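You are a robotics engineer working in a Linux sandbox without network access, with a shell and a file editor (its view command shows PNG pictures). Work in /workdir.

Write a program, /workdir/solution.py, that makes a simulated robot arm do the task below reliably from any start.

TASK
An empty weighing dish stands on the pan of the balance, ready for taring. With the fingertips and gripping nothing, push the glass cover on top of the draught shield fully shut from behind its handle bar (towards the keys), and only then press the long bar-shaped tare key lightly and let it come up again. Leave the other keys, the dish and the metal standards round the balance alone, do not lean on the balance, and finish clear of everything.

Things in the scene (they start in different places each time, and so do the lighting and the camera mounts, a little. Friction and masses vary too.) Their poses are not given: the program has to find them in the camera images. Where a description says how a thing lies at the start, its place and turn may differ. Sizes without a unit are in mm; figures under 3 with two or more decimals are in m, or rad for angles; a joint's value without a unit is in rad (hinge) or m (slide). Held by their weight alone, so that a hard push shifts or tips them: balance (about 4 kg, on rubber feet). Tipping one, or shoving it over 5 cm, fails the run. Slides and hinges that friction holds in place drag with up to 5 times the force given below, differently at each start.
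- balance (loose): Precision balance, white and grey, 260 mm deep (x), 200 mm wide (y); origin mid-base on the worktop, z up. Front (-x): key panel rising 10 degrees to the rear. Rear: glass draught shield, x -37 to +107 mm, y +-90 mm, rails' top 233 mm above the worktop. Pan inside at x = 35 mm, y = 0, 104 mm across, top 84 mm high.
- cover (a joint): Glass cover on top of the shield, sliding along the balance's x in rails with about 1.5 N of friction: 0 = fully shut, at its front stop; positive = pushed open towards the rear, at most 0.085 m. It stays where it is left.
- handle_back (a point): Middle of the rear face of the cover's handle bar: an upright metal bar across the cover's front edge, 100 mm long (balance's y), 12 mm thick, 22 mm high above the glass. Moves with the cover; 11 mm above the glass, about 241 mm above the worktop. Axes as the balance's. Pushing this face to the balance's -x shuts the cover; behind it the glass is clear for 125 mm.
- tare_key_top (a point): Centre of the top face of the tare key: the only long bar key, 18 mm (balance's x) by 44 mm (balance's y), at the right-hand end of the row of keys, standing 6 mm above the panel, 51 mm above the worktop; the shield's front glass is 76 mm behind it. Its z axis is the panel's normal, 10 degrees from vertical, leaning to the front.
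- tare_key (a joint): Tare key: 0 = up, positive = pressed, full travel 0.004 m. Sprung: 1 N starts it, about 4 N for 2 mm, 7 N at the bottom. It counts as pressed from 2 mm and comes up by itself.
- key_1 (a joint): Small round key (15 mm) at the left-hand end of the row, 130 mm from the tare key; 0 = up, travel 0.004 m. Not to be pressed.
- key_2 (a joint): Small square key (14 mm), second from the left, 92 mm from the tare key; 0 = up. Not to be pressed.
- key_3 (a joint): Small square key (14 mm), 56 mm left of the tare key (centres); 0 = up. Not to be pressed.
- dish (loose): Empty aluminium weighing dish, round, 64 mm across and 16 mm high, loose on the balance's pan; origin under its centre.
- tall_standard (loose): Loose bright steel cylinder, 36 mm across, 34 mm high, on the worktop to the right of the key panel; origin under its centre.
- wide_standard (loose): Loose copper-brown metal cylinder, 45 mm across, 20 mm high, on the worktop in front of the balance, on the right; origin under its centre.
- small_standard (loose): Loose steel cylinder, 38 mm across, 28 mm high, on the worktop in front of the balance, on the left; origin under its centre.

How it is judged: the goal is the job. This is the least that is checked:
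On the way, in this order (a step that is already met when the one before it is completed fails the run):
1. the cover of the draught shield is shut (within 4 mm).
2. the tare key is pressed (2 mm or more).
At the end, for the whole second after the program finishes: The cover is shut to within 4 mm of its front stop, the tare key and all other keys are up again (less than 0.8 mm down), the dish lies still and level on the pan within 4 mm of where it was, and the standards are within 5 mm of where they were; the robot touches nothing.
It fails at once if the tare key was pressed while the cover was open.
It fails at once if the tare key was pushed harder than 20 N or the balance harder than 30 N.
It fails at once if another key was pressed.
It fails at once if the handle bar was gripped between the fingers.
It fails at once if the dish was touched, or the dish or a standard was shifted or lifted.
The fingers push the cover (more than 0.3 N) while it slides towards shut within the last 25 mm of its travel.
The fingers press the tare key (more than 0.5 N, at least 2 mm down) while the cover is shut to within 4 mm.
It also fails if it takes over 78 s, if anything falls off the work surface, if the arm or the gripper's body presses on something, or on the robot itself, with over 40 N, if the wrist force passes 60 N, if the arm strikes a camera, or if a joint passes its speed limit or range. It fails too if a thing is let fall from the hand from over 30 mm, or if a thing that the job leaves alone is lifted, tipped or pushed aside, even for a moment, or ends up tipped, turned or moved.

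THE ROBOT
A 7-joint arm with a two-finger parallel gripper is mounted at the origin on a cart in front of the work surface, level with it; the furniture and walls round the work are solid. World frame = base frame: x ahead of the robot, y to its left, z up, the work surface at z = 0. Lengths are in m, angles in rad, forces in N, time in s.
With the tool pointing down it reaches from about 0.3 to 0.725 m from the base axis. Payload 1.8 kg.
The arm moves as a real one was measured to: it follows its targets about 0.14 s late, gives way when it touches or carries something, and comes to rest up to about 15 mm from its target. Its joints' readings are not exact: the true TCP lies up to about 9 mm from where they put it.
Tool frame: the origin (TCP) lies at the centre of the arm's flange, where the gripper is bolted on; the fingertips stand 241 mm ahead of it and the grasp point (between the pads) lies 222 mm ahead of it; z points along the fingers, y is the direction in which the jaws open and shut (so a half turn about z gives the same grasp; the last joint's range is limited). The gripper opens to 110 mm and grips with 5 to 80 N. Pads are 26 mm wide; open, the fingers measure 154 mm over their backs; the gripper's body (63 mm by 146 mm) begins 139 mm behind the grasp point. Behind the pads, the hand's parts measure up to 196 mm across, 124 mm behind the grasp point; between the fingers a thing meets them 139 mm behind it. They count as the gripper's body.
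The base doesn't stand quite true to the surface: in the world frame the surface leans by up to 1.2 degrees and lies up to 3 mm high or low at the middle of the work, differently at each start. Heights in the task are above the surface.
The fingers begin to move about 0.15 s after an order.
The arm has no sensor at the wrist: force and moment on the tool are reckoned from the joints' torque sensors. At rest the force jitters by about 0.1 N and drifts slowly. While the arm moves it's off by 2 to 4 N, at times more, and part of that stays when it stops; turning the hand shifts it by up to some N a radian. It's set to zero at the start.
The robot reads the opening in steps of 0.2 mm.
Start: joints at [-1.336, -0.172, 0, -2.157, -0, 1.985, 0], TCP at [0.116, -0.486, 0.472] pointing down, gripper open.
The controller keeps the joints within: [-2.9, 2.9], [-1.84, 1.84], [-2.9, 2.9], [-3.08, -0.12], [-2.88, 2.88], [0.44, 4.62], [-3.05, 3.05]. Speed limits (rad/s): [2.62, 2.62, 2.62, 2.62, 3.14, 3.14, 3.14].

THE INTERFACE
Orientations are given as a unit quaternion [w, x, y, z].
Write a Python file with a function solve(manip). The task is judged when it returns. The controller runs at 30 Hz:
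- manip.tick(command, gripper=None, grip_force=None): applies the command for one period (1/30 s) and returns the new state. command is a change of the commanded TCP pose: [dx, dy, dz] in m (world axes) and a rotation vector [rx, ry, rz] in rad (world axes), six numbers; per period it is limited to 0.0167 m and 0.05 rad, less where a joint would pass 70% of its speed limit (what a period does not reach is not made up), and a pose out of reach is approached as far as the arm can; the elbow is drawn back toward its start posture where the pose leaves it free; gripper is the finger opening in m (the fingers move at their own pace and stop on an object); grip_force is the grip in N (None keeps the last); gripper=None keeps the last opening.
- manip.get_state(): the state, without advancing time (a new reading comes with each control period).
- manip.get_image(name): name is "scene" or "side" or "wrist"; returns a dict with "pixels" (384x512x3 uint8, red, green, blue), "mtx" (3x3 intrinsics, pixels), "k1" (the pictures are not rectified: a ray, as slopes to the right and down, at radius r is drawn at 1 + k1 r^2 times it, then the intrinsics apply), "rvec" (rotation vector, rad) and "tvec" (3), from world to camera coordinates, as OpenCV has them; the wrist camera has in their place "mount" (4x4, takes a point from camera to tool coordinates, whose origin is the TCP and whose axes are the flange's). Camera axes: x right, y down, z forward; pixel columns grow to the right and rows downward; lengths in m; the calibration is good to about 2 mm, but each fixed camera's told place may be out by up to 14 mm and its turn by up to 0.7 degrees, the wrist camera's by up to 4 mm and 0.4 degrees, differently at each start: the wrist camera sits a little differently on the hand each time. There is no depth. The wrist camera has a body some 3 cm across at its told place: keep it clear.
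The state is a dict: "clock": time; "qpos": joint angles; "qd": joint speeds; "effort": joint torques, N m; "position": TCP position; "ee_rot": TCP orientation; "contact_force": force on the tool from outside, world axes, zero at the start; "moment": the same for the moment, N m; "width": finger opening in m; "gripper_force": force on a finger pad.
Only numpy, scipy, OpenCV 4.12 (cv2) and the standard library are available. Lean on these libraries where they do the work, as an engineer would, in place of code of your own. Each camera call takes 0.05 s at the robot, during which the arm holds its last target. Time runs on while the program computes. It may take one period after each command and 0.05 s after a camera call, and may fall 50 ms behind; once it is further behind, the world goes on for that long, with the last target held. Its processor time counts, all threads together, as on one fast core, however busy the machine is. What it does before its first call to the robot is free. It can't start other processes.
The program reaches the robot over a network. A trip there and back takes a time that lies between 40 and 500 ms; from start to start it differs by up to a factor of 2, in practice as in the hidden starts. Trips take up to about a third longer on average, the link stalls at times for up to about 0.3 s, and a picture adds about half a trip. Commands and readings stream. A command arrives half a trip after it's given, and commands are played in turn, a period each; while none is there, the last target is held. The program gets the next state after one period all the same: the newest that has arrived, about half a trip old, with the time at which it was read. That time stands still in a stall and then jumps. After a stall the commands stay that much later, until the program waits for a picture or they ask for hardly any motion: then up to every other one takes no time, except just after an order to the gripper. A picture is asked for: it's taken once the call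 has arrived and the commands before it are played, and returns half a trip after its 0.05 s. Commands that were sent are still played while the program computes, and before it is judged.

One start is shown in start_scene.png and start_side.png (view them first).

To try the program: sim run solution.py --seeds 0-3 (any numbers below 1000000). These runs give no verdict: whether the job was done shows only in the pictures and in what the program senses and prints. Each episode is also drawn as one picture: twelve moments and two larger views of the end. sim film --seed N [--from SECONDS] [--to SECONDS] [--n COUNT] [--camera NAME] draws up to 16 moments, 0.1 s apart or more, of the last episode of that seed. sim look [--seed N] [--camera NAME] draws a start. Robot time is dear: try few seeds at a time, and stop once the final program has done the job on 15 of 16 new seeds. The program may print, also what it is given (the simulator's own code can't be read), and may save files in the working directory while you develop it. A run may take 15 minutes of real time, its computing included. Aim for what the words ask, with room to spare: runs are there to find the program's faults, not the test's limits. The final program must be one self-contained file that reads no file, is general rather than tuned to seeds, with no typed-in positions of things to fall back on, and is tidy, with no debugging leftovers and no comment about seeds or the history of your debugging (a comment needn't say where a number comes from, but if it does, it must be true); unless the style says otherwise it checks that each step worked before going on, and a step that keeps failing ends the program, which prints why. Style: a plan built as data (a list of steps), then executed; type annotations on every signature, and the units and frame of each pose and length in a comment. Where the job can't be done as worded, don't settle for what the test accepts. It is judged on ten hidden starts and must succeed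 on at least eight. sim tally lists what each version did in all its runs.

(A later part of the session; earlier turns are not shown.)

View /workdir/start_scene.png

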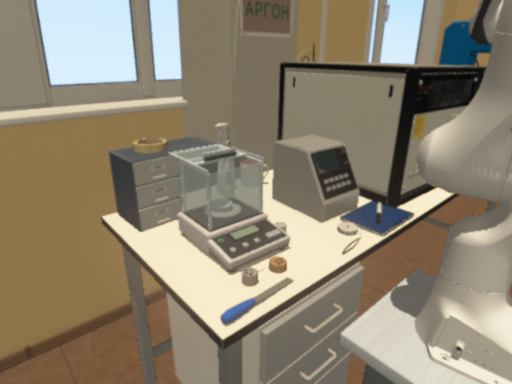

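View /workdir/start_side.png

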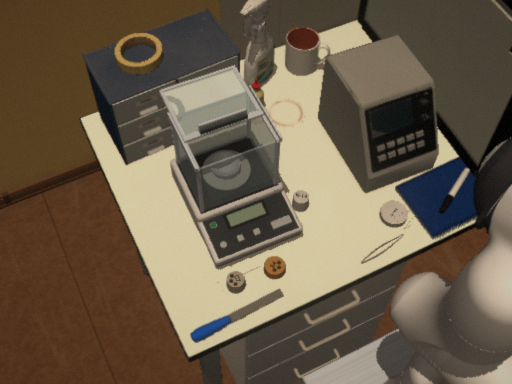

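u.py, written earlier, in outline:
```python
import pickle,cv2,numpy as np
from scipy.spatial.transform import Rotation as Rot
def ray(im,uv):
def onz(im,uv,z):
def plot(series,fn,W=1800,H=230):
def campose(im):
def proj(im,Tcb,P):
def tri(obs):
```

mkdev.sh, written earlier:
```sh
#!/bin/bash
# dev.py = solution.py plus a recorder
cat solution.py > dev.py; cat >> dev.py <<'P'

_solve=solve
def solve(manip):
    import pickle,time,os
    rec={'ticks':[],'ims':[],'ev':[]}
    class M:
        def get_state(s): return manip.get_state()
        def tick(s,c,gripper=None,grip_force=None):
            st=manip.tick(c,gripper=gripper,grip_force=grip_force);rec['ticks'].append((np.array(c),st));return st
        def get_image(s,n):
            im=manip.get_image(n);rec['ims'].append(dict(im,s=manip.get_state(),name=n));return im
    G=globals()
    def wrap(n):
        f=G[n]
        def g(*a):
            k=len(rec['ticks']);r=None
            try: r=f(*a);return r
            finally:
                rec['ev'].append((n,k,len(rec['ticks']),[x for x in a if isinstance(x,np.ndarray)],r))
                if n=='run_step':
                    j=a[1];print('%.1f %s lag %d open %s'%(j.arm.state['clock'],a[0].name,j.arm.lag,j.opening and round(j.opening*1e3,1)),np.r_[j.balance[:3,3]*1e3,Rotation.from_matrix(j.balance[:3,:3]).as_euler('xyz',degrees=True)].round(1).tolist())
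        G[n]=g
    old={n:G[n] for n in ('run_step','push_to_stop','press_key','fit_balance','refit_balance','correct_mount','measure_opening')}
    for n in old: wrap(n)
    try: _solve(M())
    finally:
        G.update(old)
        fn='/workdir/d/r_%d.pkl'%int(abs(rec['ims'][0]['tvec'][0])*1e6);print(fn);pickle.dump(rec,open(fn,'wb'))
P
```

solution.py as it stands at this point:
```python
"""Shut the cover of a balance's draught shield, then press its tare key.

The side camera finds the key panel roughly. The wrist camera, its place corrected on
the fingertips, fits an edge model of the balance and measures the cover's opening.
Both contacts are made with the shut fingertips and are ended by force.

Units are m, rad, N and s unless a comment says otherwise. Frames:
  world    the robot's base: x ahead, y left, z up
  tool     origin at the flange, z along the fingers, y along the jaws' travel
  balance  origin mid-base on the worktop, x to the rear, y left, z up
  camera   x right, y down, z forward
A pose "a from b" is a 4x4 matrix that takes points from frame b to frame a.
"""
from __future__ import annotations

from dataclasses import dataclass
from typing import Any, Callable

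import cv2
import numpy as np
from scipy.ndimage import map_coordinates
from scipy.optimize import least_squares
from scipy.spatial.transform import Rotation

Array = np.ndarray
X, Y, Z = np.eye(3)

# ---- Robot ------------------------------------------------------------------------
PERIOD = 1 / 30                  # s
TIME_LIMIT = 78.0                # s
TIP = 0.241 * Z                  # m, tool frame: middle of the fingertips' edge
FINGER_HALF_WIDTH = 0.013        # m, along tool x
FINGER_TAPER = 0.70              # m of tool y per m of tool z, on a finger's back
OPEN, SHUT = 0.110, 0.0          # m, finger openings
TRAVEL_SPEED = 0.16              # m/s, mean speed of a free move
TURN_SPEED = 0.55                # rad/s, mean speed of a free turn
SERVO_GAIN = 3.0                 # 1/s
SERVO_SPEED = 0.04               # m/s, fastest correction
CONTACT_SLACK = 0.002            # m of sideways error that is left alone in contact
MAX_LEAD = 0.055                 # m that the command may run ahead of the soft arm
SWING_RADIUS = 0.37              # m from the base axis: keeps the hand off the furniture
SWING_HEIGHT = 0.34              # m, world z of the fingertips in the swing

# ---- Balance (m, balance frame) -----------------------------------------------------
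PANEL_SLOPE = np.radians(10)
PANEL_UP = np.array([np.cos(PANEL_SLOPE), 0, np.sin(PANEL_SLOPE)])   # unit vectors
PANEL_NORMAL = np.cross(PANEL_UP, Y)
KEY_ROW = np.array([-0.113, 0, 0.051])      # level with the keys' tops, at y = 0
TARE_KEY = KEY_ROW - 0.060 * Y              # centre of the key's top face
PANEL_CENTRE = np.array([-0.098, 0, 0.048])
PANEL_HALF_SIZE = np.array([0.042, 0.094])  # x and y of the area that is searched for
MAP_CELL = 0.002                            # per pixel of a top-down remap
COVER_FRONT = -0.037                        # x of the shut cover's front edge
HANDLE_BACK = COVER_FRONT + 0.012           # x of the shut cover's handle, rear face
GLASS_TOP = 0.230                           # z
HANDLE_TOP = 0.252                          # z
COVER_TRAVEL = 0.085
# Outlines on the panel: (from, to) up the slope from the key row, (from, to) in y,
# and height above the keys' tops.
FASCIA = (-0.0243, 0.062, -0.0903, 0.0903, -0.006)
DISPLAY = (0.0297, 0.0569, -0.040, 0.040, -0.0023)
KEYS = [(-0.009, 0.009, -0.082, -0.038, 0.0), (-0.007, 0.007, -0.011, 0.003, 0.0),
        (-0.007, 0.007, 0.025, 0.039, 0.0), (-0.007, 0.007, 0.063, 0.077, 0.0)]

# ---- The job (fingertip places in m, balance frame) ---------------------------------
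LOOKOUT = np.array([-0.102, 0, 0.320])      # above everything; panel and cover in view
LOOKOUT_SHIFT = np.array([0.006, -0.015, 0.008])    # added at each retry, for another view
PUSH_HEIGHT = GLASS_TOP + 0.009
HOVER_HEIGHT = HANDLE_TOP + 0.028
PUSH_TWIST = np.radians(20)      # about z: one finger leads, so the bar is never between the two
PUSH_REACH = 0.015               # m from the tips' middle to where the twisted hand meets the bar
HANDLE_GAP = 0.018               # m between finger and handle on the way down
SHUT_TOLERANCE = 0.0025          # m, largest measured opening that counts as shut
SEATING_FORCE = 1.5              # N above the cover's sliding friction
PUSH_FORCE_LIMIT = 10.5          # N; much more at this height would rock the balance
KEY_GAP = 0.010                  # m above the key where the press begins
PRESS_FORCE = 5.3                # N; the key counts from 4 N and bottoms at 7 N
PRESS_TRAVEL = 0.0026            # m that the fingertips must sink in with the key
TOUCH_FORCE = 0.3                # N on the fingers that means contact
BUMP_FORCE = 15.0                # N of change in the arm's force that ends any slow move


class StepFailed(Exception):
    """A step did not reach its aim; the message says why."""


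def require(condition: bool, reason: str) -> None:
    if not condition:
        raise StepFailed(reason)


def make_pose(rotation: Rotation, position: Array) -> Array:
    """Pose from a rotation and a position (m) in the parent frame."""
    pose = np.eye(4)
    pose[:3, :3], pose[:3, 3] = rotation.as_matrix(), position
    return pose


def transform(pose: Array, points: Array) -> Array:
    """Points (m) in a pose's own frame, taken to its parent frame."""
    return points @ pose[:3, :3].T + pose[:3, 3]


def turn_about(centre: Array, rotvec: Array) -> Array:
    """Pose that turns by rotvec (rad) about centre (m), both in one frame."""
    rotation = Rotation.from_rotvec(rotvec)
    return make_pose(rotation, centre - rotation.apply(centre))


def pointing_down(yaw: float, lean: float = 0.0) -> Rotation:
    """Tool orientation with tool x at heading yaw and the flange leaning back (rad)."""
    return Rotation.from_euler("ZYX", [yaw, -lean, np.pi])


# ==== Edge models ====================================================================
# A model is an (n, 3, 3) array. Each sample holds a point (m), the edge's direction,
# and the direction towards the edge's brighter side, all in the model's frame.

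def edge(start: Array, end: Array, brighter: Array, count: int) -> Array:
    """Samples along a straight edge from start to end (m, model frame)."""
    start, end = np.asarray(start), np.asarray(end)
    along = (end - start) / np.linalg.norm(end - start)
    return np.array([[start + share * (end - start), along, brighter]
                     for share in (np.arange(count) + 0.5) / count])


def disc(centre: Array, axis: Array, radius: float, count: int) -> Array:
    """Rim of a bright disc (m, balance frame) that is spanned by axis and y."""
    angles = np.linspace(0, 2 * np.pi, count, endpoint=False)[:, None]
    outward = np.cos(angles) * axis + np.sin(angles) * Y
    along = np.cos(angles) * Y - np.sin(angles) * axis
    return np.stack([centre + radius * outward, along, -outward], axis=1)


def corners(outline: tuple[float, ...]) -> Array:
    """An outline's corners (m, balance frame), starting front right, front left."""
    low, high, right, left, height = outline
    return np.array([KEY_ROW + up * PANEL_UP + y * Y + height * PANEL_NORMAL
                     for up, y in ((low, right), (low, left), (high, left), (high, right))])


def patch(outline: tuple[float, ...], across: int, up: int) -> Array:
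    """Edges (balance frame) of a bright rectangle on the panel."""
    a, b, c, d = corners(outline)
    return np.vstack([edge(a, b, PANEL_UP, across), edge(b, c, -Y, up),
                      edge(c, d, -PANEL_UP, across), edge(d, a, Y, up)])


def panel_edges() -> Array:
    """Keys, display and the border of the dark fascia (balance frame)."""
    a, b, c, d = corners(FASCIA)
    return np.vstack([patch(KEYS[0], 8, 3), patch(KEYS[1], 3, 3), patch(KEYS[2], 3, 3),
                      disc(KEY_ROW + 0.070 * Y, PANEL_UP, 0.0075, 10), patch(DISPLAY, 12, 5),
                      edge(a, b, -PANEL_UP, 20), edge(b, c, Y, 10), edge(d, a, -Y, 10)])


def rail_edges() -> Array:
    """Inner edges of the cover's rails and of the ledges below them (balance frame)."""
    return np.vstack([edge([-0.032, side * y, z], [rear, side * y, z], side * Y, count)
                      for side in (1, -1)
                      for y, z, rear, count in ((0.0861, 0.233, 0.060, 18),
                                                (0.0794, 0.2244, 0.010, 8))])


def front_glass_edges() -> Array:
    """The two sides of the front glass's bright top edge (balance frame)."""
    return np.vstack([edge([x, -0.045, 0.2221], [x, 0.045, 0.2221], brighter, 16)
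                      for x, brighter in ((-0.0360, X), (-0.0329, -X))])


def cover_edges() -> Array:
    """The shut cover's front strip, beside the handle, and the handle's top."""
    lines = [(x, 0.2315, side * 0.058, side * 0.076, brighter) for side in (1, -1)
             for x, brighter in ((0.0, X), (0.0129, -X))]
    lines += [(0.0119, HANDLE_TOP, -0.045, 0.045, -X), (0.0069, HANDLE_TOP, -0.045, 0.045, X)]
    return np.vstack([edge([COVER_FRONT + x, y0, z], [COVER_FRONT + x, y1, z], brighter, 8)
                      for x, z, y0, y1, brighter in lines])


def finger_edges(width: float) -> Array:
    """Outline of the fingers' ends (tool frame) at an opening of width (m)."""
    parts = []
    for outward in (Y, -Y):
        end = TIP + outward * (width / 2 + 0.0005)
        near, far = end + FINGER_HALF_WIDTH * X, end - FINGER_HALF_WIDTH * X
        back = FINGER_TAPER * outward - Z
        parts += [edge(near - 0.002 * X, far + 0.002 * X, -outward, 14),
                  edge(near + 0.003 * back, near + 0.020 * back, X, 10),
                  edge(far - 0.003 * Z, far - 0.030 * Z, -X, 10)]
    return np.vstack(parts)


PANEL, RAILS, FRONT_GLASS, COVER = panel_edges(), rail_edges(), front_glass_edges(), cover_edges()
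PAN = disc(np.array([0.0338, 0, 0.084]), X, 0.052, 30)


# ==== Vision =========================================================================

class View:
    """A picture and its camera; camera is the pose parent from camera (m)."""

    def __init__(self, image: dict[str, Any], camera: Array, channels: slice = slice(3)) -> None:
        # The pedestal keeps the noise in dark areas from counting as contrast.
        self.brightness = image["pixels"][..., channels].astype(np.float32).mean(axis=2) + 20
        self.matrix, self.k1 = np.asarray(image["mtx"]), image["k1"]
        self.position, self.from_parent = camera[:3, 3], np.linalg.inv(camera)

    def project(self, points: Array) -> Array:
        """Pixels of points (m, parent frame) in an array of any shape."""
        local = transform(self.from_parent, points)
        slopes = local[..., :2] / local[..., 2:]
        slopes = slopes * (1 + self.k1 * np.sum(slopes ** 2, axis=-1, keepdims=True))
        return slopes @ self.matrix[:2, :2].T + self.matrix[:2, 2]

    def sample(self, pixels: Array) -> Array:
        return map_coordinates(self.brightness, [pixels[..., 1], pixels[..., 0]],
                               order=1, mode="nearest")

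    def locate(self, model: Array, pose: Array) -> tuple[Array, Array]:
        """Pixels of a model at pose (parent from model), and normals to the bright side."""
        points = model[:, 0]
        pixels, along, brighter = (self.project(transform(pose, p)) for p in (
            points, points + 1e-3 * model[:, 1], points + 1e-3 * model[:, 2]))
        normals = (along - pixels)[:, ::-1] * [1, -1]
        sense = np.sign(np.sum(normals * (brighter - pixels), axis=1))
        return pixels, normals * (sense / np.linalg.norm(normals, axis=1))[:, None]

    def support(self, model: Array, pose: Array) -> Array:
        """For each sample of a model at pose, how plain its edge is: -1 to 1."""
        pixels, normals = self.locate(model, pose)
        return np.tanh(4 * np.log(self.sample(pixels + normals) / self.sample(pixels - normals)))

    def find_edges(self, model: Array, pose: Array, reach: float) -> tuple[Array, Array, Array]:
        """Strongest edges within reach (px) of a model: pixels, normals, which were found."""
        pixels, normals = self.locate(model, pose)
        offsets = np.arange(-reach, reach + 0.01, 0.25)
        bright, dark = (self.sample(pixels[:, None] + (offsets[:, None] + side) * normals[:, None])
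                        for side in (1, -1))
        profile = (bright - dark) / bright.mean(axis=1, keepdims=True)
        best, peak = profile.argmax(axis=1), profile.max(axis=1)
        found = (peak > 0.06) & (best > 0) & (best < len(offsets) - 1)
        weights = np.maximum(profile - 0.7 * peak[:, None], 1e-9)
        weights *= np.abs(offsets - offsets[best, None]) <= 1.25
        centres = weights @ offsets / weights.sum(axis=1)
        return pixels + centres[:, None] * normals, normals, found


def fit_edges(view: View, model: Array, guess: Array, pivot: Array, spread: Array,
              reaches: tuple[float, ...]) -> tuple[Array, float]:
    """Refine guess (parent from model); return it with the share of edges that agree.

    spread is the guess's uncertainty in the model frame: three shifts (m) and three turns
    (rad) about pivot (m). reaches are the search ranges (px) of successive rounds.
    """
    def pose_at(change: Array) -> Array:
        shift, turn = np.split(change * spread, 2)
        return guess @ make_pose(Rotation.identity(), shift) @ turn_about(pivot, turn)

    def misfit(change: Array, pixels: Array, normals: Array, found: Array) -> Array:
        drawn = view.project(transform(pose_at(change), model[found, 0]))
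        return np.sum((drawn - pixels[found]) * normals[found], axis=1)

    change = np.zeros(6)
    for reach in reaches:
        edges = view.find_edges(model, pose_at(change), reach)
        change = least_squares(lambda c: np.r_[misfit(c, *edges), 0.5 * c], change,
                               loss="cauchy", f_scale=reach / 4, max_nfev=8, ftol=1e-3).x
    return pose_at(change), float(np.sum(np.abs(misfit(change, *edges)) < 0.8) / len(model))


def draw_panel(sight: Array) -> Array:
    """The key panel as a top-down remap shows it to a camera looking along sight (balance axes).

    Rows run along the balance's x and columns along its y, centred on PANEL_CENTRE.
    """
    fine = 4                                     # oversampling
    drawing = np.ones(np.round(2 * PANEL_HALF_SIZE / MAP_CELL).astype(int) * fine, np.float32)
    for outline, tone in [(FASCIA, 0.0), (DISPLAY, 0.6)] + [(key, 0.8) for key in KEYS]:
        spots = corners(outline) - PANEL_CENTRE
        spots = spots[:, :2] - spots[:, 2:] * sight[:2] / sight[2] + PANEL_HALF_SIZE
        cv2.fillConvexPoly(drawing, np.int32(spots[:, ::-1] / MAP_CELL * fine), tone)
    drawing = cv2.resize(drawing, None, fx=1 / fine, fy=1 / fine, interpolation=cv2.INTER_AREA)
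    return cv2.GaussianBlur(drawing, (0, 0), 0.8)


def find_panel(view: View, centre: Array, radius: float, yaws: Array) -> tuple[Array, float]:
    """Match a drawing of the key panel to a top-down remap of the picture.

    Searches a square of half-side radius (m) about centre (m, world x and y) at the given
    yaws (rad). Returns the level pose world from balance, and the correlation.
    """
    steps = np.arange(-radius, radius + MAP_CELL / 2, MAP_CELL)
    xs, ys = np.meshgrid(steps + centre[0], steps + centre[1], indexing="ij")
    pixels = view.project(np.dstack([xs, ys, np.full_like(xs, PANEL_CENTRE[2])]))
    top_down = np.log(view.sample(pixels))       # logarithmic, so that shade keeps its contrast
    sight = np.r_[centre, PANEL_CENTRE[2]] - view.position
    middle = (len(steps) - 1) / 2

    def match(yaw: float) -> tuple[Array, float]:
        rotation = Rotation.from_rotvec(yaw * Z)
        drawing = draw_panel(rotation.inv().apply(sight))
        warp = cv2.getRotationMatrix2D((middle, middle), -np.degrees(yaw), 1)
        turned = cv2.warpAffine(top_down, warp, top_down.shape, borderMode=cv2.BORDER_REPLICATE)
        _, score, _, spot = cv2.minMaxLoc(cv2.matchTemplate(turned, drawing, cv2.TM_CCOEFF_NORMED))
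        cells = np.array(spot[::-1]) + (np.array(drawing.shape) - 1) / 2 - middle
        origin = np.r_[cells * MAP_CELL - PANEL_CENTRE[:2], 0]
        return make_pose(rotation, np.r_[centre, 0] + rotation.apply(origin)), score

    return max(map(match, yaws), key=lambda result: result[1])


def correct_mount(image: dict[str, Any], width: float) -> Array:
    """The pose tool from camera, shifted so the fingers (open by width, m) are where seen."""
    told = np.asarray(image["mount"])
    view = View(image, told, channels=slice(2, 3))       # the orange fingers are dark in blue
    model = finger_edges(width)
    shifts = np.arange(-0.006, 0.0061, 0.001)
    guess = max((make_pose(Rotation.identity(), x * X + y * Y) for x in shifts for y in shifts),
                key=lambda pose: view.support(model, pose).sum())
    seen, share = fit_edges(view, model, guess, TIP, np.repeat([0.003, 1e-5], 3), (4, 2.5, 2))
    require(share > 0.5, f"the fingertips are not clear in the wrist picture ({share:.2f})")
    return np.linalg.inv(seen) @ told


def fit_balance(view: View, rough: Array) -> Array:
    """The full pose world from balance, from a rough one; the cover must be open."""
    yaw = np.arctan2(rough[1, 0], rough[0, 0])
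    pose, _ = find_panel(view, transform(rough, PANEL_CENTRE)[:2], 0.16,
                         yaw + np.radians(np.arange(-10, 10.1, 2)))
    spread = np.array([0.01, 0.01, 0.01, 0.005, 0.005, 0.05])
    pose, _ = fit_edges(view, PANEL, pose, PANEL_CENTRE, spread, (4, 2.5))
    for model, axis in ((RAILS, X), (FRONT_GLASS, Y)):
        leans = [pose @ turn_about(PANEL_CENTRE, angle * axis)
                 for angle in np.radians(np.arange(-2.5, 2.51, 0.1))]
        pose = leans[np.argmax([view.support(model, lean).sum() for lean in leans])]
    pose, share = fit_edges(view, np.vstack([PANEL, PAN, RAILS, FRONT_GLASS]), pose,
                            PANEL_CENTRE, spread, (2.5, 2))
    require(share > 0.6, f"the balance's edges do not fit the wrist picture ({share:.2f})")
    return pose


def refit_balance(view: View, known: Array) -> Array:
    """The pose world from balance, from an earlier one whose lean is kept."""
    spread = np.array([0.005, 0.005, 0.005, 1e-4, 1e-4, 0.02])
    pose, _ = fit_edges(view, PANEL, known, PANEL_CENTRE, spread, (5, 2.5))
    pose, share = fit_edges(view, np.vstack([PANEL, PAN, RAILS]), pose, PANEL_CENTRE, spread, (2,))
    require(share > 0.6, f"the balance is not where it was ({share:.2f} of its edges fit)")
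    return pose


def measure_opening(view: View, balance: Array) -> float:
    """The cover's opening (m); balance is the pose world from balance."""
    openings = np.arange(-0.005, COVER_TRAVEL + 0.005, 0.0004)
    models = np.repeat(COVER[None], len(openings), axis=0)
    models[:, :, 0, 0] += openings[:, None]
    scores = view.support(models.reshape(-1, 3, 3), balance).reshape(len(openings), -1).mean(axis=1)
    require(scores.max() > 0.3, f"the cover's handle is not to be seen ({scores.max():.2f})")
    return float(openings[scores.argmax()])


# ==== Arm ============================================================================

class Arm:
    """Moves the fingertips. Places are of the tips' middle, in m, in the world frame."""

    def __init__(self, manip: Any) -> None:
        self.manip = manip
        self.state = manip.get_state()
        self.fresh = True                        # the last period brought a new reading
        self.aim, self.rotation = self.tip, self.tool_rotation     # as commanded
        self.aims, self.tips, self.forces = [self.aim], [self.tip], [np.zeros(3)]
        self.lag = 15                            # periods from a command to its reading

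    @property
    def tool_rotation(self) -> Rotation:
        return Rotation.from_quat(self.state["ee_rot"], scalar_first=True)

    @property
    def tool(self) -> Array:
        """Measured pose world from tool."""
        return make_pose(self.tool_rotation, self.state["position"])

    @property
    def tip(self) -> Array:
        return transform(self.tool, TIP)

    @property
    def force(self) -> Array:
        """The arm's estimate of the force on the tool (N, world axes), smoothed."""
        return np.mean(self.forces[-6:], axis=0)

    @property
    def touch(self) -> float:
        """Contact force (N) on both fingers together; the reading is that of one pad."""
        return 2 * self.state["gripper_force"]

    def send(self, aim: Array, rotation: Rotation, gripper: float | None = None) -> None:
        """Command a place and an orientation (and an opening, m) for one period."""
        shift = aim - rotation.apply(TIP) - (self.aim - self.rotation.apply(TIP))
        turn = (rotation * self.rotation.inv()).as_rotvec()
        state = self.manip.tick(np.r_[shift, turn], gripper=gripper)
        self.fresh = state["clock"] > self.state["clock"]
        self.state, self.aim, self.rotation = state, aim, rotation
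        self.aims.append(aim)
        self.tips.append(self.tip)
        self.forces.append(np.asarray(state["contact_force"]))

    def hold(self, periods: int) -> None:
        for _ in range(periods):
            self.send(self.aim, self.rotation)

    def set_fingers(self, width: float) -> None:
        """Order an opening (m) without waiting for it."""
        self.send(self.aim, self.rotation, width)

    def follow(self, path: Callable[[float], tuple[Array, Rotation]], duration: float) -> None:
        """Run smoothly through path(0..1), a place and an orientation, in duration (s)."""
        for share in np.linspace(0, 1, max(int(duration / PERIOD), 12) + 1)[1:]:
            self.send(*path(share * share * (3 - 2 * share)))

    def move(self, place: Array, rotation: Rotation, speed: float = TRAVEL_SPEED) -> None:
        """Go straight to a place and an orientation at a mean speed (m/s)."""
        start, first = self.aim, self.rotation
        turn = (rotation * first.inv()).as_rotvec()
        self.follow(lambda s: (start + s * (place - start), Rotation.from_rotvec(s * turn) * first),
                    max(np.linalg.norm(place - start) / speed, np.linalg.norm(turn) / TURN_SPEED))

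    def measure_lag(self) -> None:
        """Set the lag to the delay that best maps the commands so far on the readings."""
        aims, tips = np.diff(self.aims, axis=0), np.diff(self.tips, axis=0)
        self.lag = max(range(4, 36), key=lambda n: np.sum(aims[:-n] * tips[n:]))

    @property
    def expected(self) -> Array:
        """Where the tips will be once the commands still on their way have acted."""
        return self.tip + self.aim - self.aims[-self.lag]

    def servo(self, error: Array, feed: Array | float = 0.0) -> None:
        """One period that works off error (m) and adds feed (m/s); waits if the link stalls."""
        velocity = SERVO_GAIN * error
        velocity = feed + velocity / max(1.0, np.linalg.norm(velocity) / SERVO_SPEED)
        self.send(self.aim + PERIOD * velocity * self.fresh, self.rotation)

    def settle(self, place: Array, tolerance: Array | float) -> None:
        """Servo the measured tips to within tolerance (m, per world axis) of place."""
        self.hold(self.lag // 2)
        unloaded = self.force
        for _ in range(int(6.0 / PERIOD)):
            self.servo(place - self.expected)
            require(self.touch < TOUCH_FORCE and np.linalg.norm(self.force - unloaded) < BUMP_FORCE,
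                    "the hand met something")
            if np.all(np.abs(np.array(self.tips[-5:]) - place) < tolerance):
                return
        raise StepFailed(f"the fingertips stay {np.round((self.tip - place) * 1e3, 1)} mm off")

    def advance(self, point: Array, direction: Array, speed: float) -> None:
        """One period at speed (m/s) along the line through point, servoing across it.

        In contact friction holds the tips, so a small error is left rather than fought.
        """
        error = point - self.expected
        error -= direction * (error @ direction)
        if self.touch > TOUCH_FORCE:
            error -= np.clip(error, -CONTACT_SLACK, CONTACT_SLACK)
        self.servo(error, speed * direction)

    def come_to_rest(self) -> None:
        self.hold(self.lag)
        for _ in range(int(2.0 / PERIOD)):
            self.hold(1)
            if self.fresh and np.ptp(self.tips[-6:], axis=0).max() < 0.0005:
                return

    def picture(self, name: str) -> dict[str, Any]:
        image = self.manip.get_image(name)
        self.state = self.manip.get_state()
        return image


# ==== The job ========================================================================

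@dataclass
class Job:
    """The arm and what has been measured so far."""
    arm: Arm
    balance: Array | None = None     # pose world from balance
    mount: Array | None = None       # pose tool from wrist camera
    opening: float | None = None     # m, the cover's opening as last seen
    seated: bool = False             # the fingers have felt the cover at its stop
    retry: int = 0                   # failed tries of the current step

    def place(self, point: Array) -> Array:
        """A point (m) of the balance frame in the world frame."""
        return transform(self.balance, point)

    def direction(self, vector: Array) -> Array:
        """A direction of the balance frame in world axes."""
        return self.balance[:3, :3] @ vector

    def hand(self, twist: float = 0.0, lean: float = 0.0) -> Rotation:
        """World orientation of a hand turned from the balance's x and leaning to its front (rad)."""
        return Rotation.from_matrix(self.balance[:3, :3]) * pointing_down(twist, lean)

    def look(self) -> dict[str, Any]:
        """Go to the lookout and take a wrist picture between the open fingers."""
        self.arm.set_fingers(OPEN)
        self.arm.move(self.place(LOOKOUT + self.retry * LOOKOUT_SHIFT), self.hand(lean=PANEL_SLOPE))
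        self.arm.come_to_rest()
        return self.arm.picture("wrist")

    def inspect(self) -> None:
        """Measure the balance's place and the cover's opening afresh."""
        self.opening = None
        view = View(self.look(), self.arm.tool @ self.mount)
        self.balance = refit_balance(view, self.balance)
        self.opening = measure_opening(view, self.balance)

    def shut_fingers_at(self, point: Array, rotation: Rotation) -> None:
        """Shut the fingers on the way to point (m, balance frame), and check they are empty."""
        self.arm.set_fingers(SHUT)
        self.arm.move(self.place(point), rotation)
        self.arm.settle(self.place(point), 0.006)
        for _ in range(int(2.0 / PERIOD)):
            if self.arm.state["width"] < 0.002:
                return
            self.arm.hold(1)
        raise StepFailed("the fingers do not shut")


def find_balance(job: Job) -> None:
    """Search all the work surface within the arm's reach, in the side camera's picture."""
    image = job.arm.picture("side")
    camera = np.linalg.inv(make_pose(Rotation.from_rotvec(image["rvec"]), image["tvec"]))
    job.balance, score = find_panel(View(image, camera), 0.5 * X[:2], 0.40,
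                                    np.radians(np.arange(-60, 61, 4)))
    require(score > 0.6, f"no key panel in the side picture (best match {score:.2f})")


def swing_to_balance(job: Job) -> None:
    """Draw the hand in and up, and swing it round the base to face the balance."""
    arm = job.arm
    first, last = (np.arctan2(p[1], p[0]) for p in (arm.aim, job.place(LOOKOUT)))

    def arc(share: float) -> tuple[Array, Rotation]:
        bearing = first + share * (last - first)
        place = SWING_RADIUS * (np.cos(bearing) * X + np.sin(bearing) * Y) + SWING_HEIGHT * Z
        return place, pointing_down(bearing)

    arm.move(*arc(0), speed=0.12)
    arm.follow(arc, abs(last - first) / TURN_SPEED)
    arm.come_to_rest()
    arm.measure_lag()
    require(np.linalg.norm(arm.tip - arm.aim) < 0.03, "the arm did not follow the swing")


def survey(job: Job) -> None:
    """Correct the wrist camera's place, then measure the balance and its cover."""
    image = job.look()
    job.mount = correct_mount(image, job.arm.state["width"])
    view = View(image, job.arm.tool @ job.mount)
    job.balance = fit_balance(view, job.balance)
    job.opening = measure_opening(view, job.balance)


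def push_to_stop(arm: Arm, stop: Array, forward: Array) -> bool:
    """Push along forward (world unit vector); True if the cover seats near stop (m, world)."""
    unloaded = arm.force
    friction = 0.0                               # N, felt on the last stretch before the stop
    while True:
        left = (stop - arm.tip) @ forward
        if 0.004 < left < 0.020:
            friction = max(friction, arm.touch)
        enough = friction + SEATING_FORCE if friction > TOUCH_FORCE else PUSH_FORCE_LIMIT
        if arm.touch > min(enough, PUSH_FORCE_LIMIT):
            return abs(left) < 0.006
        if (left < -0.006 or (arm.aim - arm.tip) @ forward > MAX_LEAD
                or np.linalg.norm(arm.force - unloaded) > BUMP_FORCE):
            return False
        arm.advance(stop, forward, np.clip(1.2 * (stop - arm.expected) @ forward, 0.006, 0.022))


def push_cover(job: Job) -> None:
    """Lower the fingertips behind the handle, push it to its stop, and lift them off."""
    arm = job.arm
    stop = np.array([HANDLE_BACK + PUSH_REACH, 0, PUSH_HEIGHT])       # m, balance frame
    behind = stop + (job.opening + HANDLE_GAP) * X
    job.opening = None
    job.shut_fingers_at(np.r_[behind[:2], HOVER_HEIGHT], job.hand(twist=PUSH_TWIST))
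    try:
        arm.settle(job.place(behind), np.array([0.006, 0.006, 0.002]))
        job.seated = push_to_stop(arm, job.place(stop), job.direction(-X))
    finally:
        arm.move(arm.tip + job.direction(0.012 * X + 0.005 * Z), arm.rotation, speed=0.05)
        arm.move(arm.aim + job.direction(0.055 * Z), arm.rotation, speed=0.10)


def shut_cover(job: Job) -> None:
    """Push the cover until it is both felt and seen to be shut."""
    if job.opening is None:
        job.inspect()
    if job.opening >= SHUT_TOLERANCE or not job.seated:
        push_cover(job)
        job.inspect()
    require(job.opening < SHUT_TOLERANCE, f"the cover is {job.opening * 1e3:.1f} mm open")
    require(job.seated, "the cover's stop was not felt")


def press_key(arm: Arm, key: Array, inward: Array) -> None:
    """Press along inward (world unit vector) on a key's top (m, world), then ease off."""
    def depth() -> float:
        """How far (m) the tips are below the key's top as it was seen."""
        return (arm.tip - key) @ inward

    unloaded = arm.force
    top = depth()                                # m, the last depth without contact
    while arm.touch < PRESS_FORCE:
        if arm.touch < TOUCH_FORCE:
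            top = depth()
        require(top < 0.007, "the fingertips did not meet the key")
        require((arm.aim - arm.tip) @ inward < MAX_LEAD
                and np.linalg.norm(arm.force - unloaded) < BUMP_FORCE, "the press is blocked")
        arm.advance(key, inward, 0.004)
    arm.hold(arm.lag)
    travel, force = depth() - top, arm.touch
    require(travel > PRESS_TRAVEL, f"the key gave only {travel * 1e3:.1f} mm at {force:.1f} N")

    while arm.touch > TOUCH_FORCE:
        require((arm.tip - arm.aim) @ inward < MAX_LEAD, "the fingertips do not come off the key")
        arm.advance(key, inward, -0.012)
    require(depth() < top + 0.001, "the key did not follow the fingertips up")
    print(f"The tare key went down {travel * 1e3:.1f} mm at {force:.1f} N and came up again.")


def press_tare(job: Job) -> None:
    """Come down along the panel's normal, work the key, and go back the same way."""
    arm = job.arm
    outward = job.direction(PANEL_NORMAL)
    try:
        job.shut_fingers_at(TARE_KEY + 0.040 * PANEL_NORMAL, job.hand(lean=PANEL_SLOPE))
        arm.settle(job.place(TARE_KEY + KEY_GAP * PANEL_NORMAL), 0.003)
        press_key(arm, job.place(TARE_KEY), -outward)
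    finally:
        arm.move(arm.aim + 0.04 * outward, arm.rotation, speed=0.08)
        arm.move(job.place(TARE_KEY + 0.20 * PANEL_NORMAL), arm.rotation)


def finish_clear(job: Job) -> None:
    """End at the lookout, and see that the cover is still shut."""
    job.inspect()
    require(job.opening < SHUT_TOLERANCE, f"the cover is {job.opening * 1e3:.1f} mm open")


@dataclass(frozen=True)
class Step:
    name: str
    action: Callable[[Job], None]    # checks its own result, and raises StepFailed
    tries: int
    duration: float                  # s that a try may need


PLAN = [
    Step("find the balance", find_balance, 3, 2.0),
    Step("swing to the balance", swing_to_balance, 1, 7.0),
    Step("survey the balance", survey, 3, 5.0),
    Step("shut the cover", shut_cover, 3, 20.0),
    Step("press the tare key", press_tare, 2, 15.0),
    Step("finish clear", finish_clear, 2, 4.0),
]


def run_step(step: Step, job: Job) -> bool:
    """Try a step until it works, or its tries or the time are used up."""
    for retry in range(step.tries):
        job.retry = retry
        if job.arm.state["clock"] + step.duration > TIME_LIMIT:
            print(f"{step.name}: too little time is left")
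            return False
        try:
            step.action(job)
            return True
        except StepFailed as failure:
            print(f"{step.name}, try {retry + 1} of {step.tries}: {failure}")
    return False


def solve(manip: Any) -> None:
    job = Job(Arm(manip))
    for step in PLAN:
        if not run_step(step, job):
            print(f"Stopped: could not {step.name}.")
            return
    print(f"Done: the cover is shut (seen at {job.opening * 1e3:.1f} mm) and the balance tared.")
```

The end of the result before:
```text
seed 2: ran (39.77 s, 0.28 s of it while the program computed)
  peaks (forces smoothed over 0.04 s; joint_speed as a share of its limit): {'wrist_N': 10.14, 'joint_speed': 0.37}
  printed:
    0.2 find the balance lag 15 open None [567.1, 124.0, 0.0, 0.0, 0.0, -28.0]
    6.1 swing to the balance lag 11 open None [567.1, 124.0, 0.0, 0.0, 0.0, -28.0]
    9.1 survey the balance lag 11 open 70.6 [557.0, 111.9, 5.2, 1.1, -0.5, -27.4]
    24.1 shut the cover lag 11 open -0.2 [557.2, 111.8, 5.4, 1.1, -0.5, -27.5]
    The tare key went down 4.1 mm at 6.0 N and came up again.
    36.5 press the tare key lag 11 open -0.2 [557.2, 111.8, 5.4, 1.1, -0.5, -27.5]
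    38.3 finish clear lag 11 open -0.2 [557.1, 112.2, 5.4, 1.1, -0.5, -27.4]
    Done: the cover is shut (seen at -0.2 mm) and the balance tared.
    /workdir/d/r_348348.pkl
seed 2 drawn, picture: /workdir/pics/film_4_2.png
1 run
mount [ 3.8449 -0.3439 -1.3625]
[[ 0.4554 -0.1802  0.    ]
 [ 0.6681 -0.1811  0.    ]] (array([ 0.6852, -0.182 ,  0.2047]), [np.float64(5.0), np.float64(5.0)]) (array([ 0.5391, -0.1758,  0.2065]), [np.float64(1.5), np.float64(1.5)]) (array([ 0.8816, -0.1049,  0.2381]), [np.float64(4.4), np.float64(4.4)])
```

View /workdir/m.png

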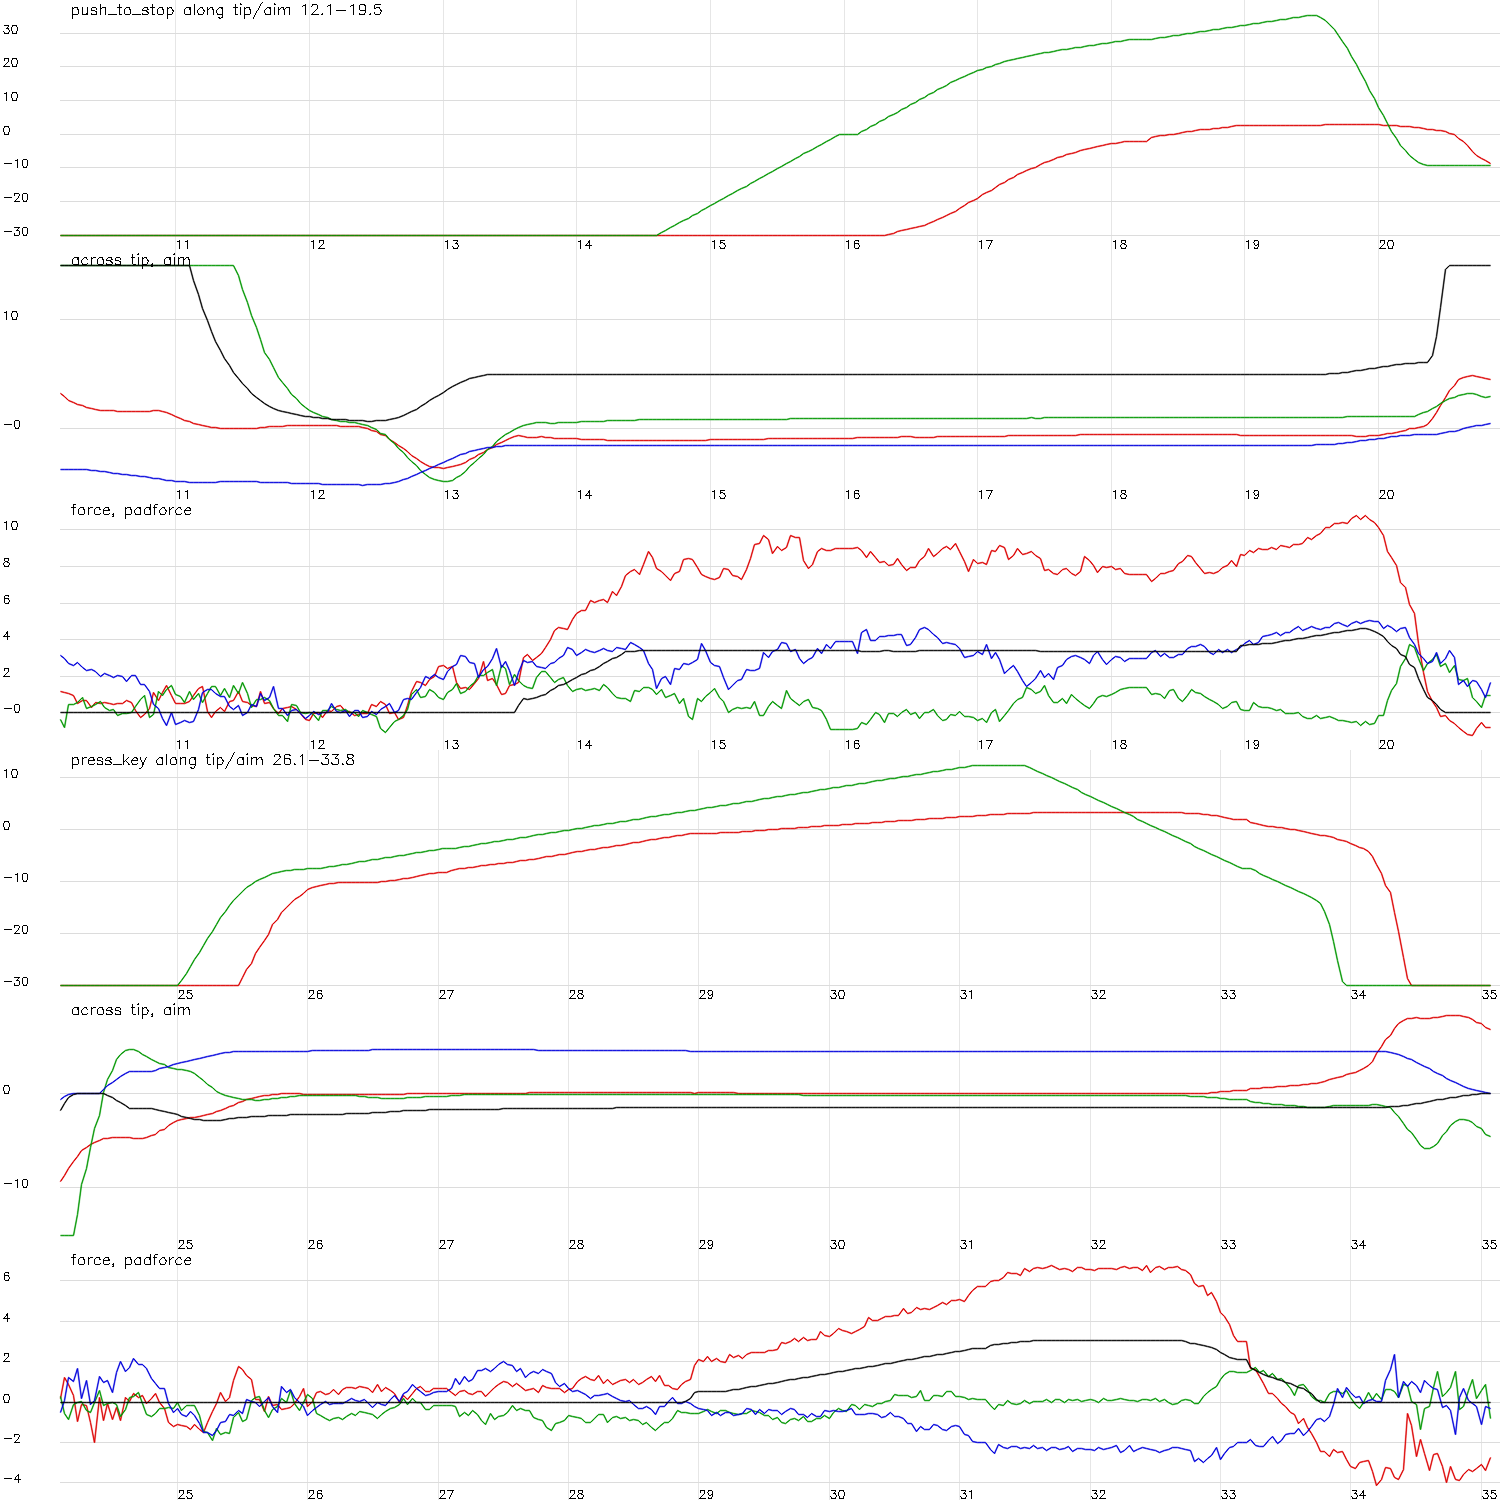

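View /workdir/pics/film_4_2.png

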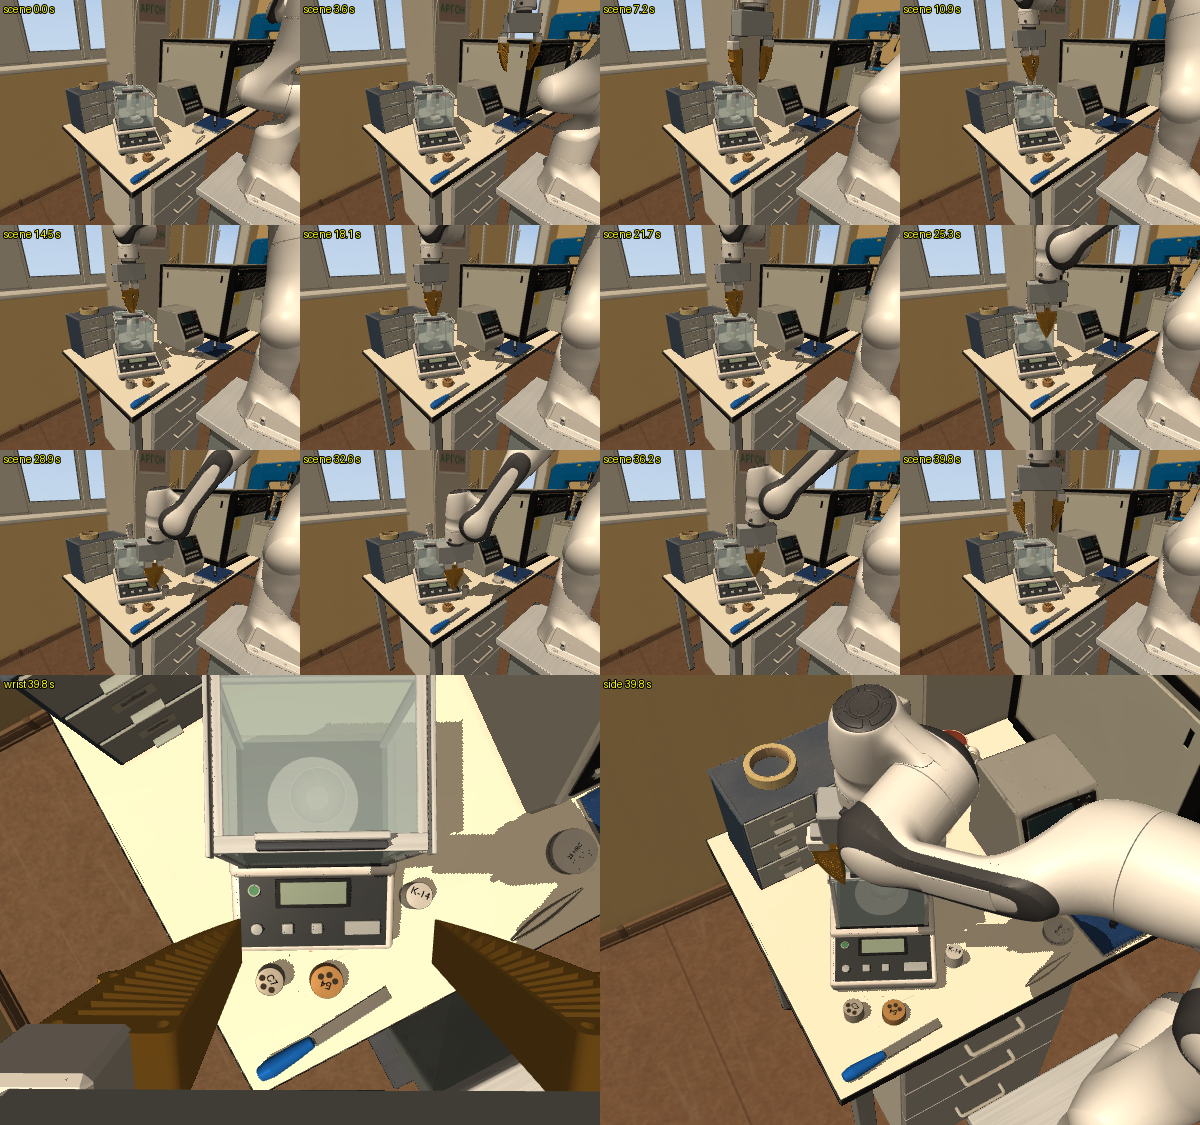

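```bash
cd /workdir; python3 - <<'E'
s=open('solution.py').read()
def rep(a,b):
    global s
    assert s.count(a)==1,a
    s=s.replace(a,b)
rep('GLASS_TOP + 0.009','GLASS_TOP + 0.010')
rep('''        arm.advance(stop, forward, np.clip(1.2 * (stop - arm.expected) @ forward, 0.006, 0.022))
''','''        # Slowly up to the handle, as the hand sags while the joints reverse, and to the stop.
        fastest = 0.022 if arm.touch > TOUCH_FORCE else 0.009                    # m/s
        arm.advance(stop, forward, np.clip(1.2 * (stop - arm.expected) @ forward, 0.006, fastest))
''')
rep('HANDLE_GAP = 0.018','HANDLE_GAP = 0.015')
open('solution.py','w').write(s)
E
cat > st.py <<'E'
from u import *
import sys,glob,os
import solution as S
fs=sorted(glob.glob('d/r_*'),key=os.path.getmtime)[-int(sys.argv[1]):];th=[];MM=[]
for fn in fs:
    r=pickle.load(open(fn,'rb'));st=[s for c,s in r['ticks']]
    R=Rot.from_quat([s['ee_rot'] for s in st],scalar_first=True);tip=np.array([s['position'] for s in st])+R.apply(S.TIP)
    pad=2*np.array([s['gripper_force'] for s in st]);q=np.array([s['qpos'] for s in st]);ok=np.zeros(len(st),bool);out=fn[4:-4]
    for n,a,b,args,res in r['ev']:
        if n=='push_to_stop':
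            o,d=args;k=slice(a,b+35);z=(tip[k]-o)@B[:3,2]*1e3;c=pad[k]>.3;al=(tip[k]-o)@d*1e3;ok[a:b+45]=1
            out+=' | push end %.1f first %.1f z %.1f/%.1f..%.1f fric %.1f pk %.1f'%(al.max(),al[c][0]+op*1e3,z.min(),z[c].min(),z[c].max(),np.median(pad[k][c]),pad[k].max())
        elif n=='press_key':
            o,d=args;k=slice(a,b);c=pad[k]>.3;al=(tip[k]-o)@d*1e3;ok[a:b+5]=1
            out+=' | key top %.1f end %.1f pk %.1f lat %.1f'%(al[c][0],al.max(),pad[k].max(),np.linalg.norm(np.cross(tip[k]-o,d),axis=1)[c].max()*1e3)
        elif n=='correct_mount' and res is not None: m=(res-r['ims'][1]['mount'])[:3,3]*1e3;MM.append(m);out+=' mount %s'%m.round(1)
        elif n=='fit_balance': B=res
        elif n=='measure_opening': op=res
    print(out,'| stray %.2f q4 %.2f..%.2f q6max %.2f'%(pad[~ok].max(),q[:,3].min(),q[:,3].max(),q[:,5].max()))
    w=[i['pixels'][:290,130:420,::-1] for i in r['ims'] if i['name']=='wrist'];th.append(np.hstack([w[0],w[-1]]))
print('mean mount',np.mean(MM,0))
while len(th)%3: th.append(th[0]*0)
cv2.imwrite('m.png',np.vstack([np.hstack(th[i:i+3]) for i in range(0,len(th),3)]))
E
./mkdev.sh; sim run dev.py --seeds 3-6; python3 st.py 6
```

View /workdir/m.png

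```text
seed 3: ran (38.27 s, 0.23 s of it while the program computed)
  peaks (forces smoothed over 0.04 s; joint_speed as a share of its limit): {'wrist_N': 6.96, 'joint_speed': 0.39}
  printed:
    0.2 find the balance lag 15 open None [571.2, 28.0, 0.0, 0.0, 0.0, 4.0]
    5.9 swing to the balance lag 11 open None [571.2, 28.0, 0.0, 0.0, 0.0, 4.0]
    7.5 survey the balance lag 11 open 53.0 [572.7, 37.3, 5.1, 0.1, -1.9, 5.3]
    22.9 shut the cover lag 11 open -0.2 [572.7, 37.5, 4.8, 0.1, -1.9, 5.3]
    The tare key went down 4.1 mm at 6.1 N and came up again.
    35.0 press the tare key lag 11 open -0.2 [572.7, 37.5, 4.8, 0.1, -1.9, 5.3]
    36.9 finish clear lag 11 open -0.2 [572.6, 38.0, 4.7, 0.1, -1.9, 5.2]
    Done: the cover is shut (seen at -0.2 mm) and the balance tared.
    /workdir/d/r_297587.pkl
seed 4: ran (42.38 s, 0.28 s of it while the program computed)
  peaks (forces smoothed over 0.04 s; joint_speed as a share of its limit): {'wrist_N': 7.51, 'joint_speed': 0.42}
  printed:
    0.3 find the balance lag 15 open None [570.7, 202.7, 0.0, 0.0, 0.0, -12.0]
    6.6 swing to the balance lag 13 open None [570.7, 202.7, 0.0, 0.0, 0.0, -12.0]
    9.4 survey the balance lag 13 open 71.4 [583.8, 206.9, 7.6, -0.0, -0.0, -10.8]
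    25.6 shut the cover lag 13 open 0.2 [583.6, 206.9, 7.4, -0.0, -0.0, -10.8]
    The tare key went down 4.2 mm at 6.0 N and came up again.
    38.6 press the tare key lag 13 open 0.2 [583.6, 206.9, 7.4, -0.0, -0.0, -10.8]
    40.9 finish clear lag 13 open 0.2 [583.3, 207.5, 7.2, -0.0, -0.0, -10.8]
    Done: the cover is shut (seen at 0.2 mm) and the balance tared.
    /workdir/d/r_297271.pkl
seed 5: ran (41.07 s, 0.22 s of it while the program computed)
  peaks (forces smoothed over 0.04 s; joint_speed as a share of its limit): {'wrist_N': 9.86, 'joint_speed': 0.41}
  printed:
    0.3 find the balance lag 15 open None [585.9, 67.2, 0.0, 0.0, 0.0, -4.0]
    6.1 swing to the balance lag 13 open None [585.9, 67.2, 0.0, 0.0, 0.0, -4.0]
    8.4 survey the balance lag 13 open 51.8 [593.4, 67.6, 5.0, 0.9, -0.8, -3.1]
    24.6 shut the cover lag 13 open 0.2 [593.3, 67.3, 4.7, 0.9, -0.8, -3.1]
    The tare key went down 4.2 mm at 6.2 N and came up again.
    37.6 press the tare key lag 13 open 0.2 [593.3, 67.3, 4.7, 0.9, -0.8, -3.1]
    39.6 finish clear lag 13 open 0.2 [593.3, 68.2, 4.5, 0.9, -0.8, -3.2]
    Done: the cover is shut (seen at 0.2 mm) and the balance tared.
    /workdir/d/r_331365.pkl
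seed 6: ran (40.13 s, 0.26 s of it while the program computed)
  peaks (forces smoothed over 0.04 s; joint_speed as a share of its limit): {'wrist_N': 6.33, 'joint_speed': 0.44}
  printed:
    0.2 find the balance lag 15 open None [578.5, 75.7, 0.0, 0.0, 0.0, -4.0]
    5.9 swing to the balance lag 10 open None [578.5, 75.7, 0.0, 0.0, 0.0, -4.0]
    7.8 survey the balance lag 10 open 84.6 [572.5, 73.8, 7.3, 0.2, 0.1, -4.3]
    24.4 shut the cover lag 10 open 0.2 [572.6, 73.7, 6.8, 0.2, 0.1, -4.4]
    The tare key went down 4.1 mm at 6.0 N and came up again.
    37.0 press the tare key lag 10 open 0.2 [572.6, 73.7, 6.8, 0.2, 0.1, -4.4]
    38.7 finish clear lag 10 open 0.2 [572.4, 74.3, 6.9, 0.2, 0.1, -4.4]
    Done: the cover is shut (seen at 0.2 mm) and the balance tared.
    /workdir/d/r_320332.pkl
seed 3 drawn, picture: /workdir/pics/film_8_3.png
seed 4 drawn, picture: /workdir/pics/film_8_4.png
seed 5 drawn, picture: /workdir/pics/film_8_5.png
seed 6 drawn, picture: /workdir/pics/film_8_6.png
4 run
301008 mount [ 2.5  3.2 -0.8] | push end 0.9 first -0.0 z -3.2/0.3..1.3 fric 6.0 pk 8.1 | key top -0.4 end 4.2 pk 6.9 lat 0.2 | stray 6.89 q4 -2.66..-1.36 q6max 2.72
348348 mount [ 3.8 -0.3 -1.4] | push end 2.8 first 0.6 z -4.9/0.0..2.3 fric 6.8 pk 9.2 | key top -0.9 end 3.1 pk 6.1 lat 1.8 | stray 0.00 q4 -2.72..-1.59 q6max 2.68
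297587 mount [0.8 0.5 0.6] | push end 3.1 first 1.2 z -3.6/0.1..3.8 fric 4.3 pk 6.4 | key top -0.5 end 3.5 pk 6.1 lat 2.9 | stray 0.00 q4 -2.73..-1.62 q6max 2.79
320332 mount [ 1.2 -0.7  1.8] | push end 2.7 first 1.4 z -2.2/-0.0..3.1 fric 2.5 pk 4.6 | key top -0.9 end 3.1 pk 6.1 lat 0.3 | stray 0.00 q4 -2.72..-1.34 q6max 2.72
331365 mount [-2.  -0.6 -2.3] | push end 3.4 first 1.6 z -3.4/0.1..4.2 fric 6.6 pk 8.8 | key top -0.8 end 3.3 pk 6.2 lat 0.4 | stray 0.00 q4 -2.67..-1.47 q6max 2.76
297271 mount [-0.2  0.4 -4. ] | push end 2.8 first 1.1 z -1.5/0.0..3.0 fric 4.8 pk 7.0 | key top -1.0 end 3.0 pk 6.0 lat 1.5 | stray 0.00 q4 -2.57..-1.22 q6max 2.66
mean mount [ 1.0371  0.3969 -1.014 ]
```

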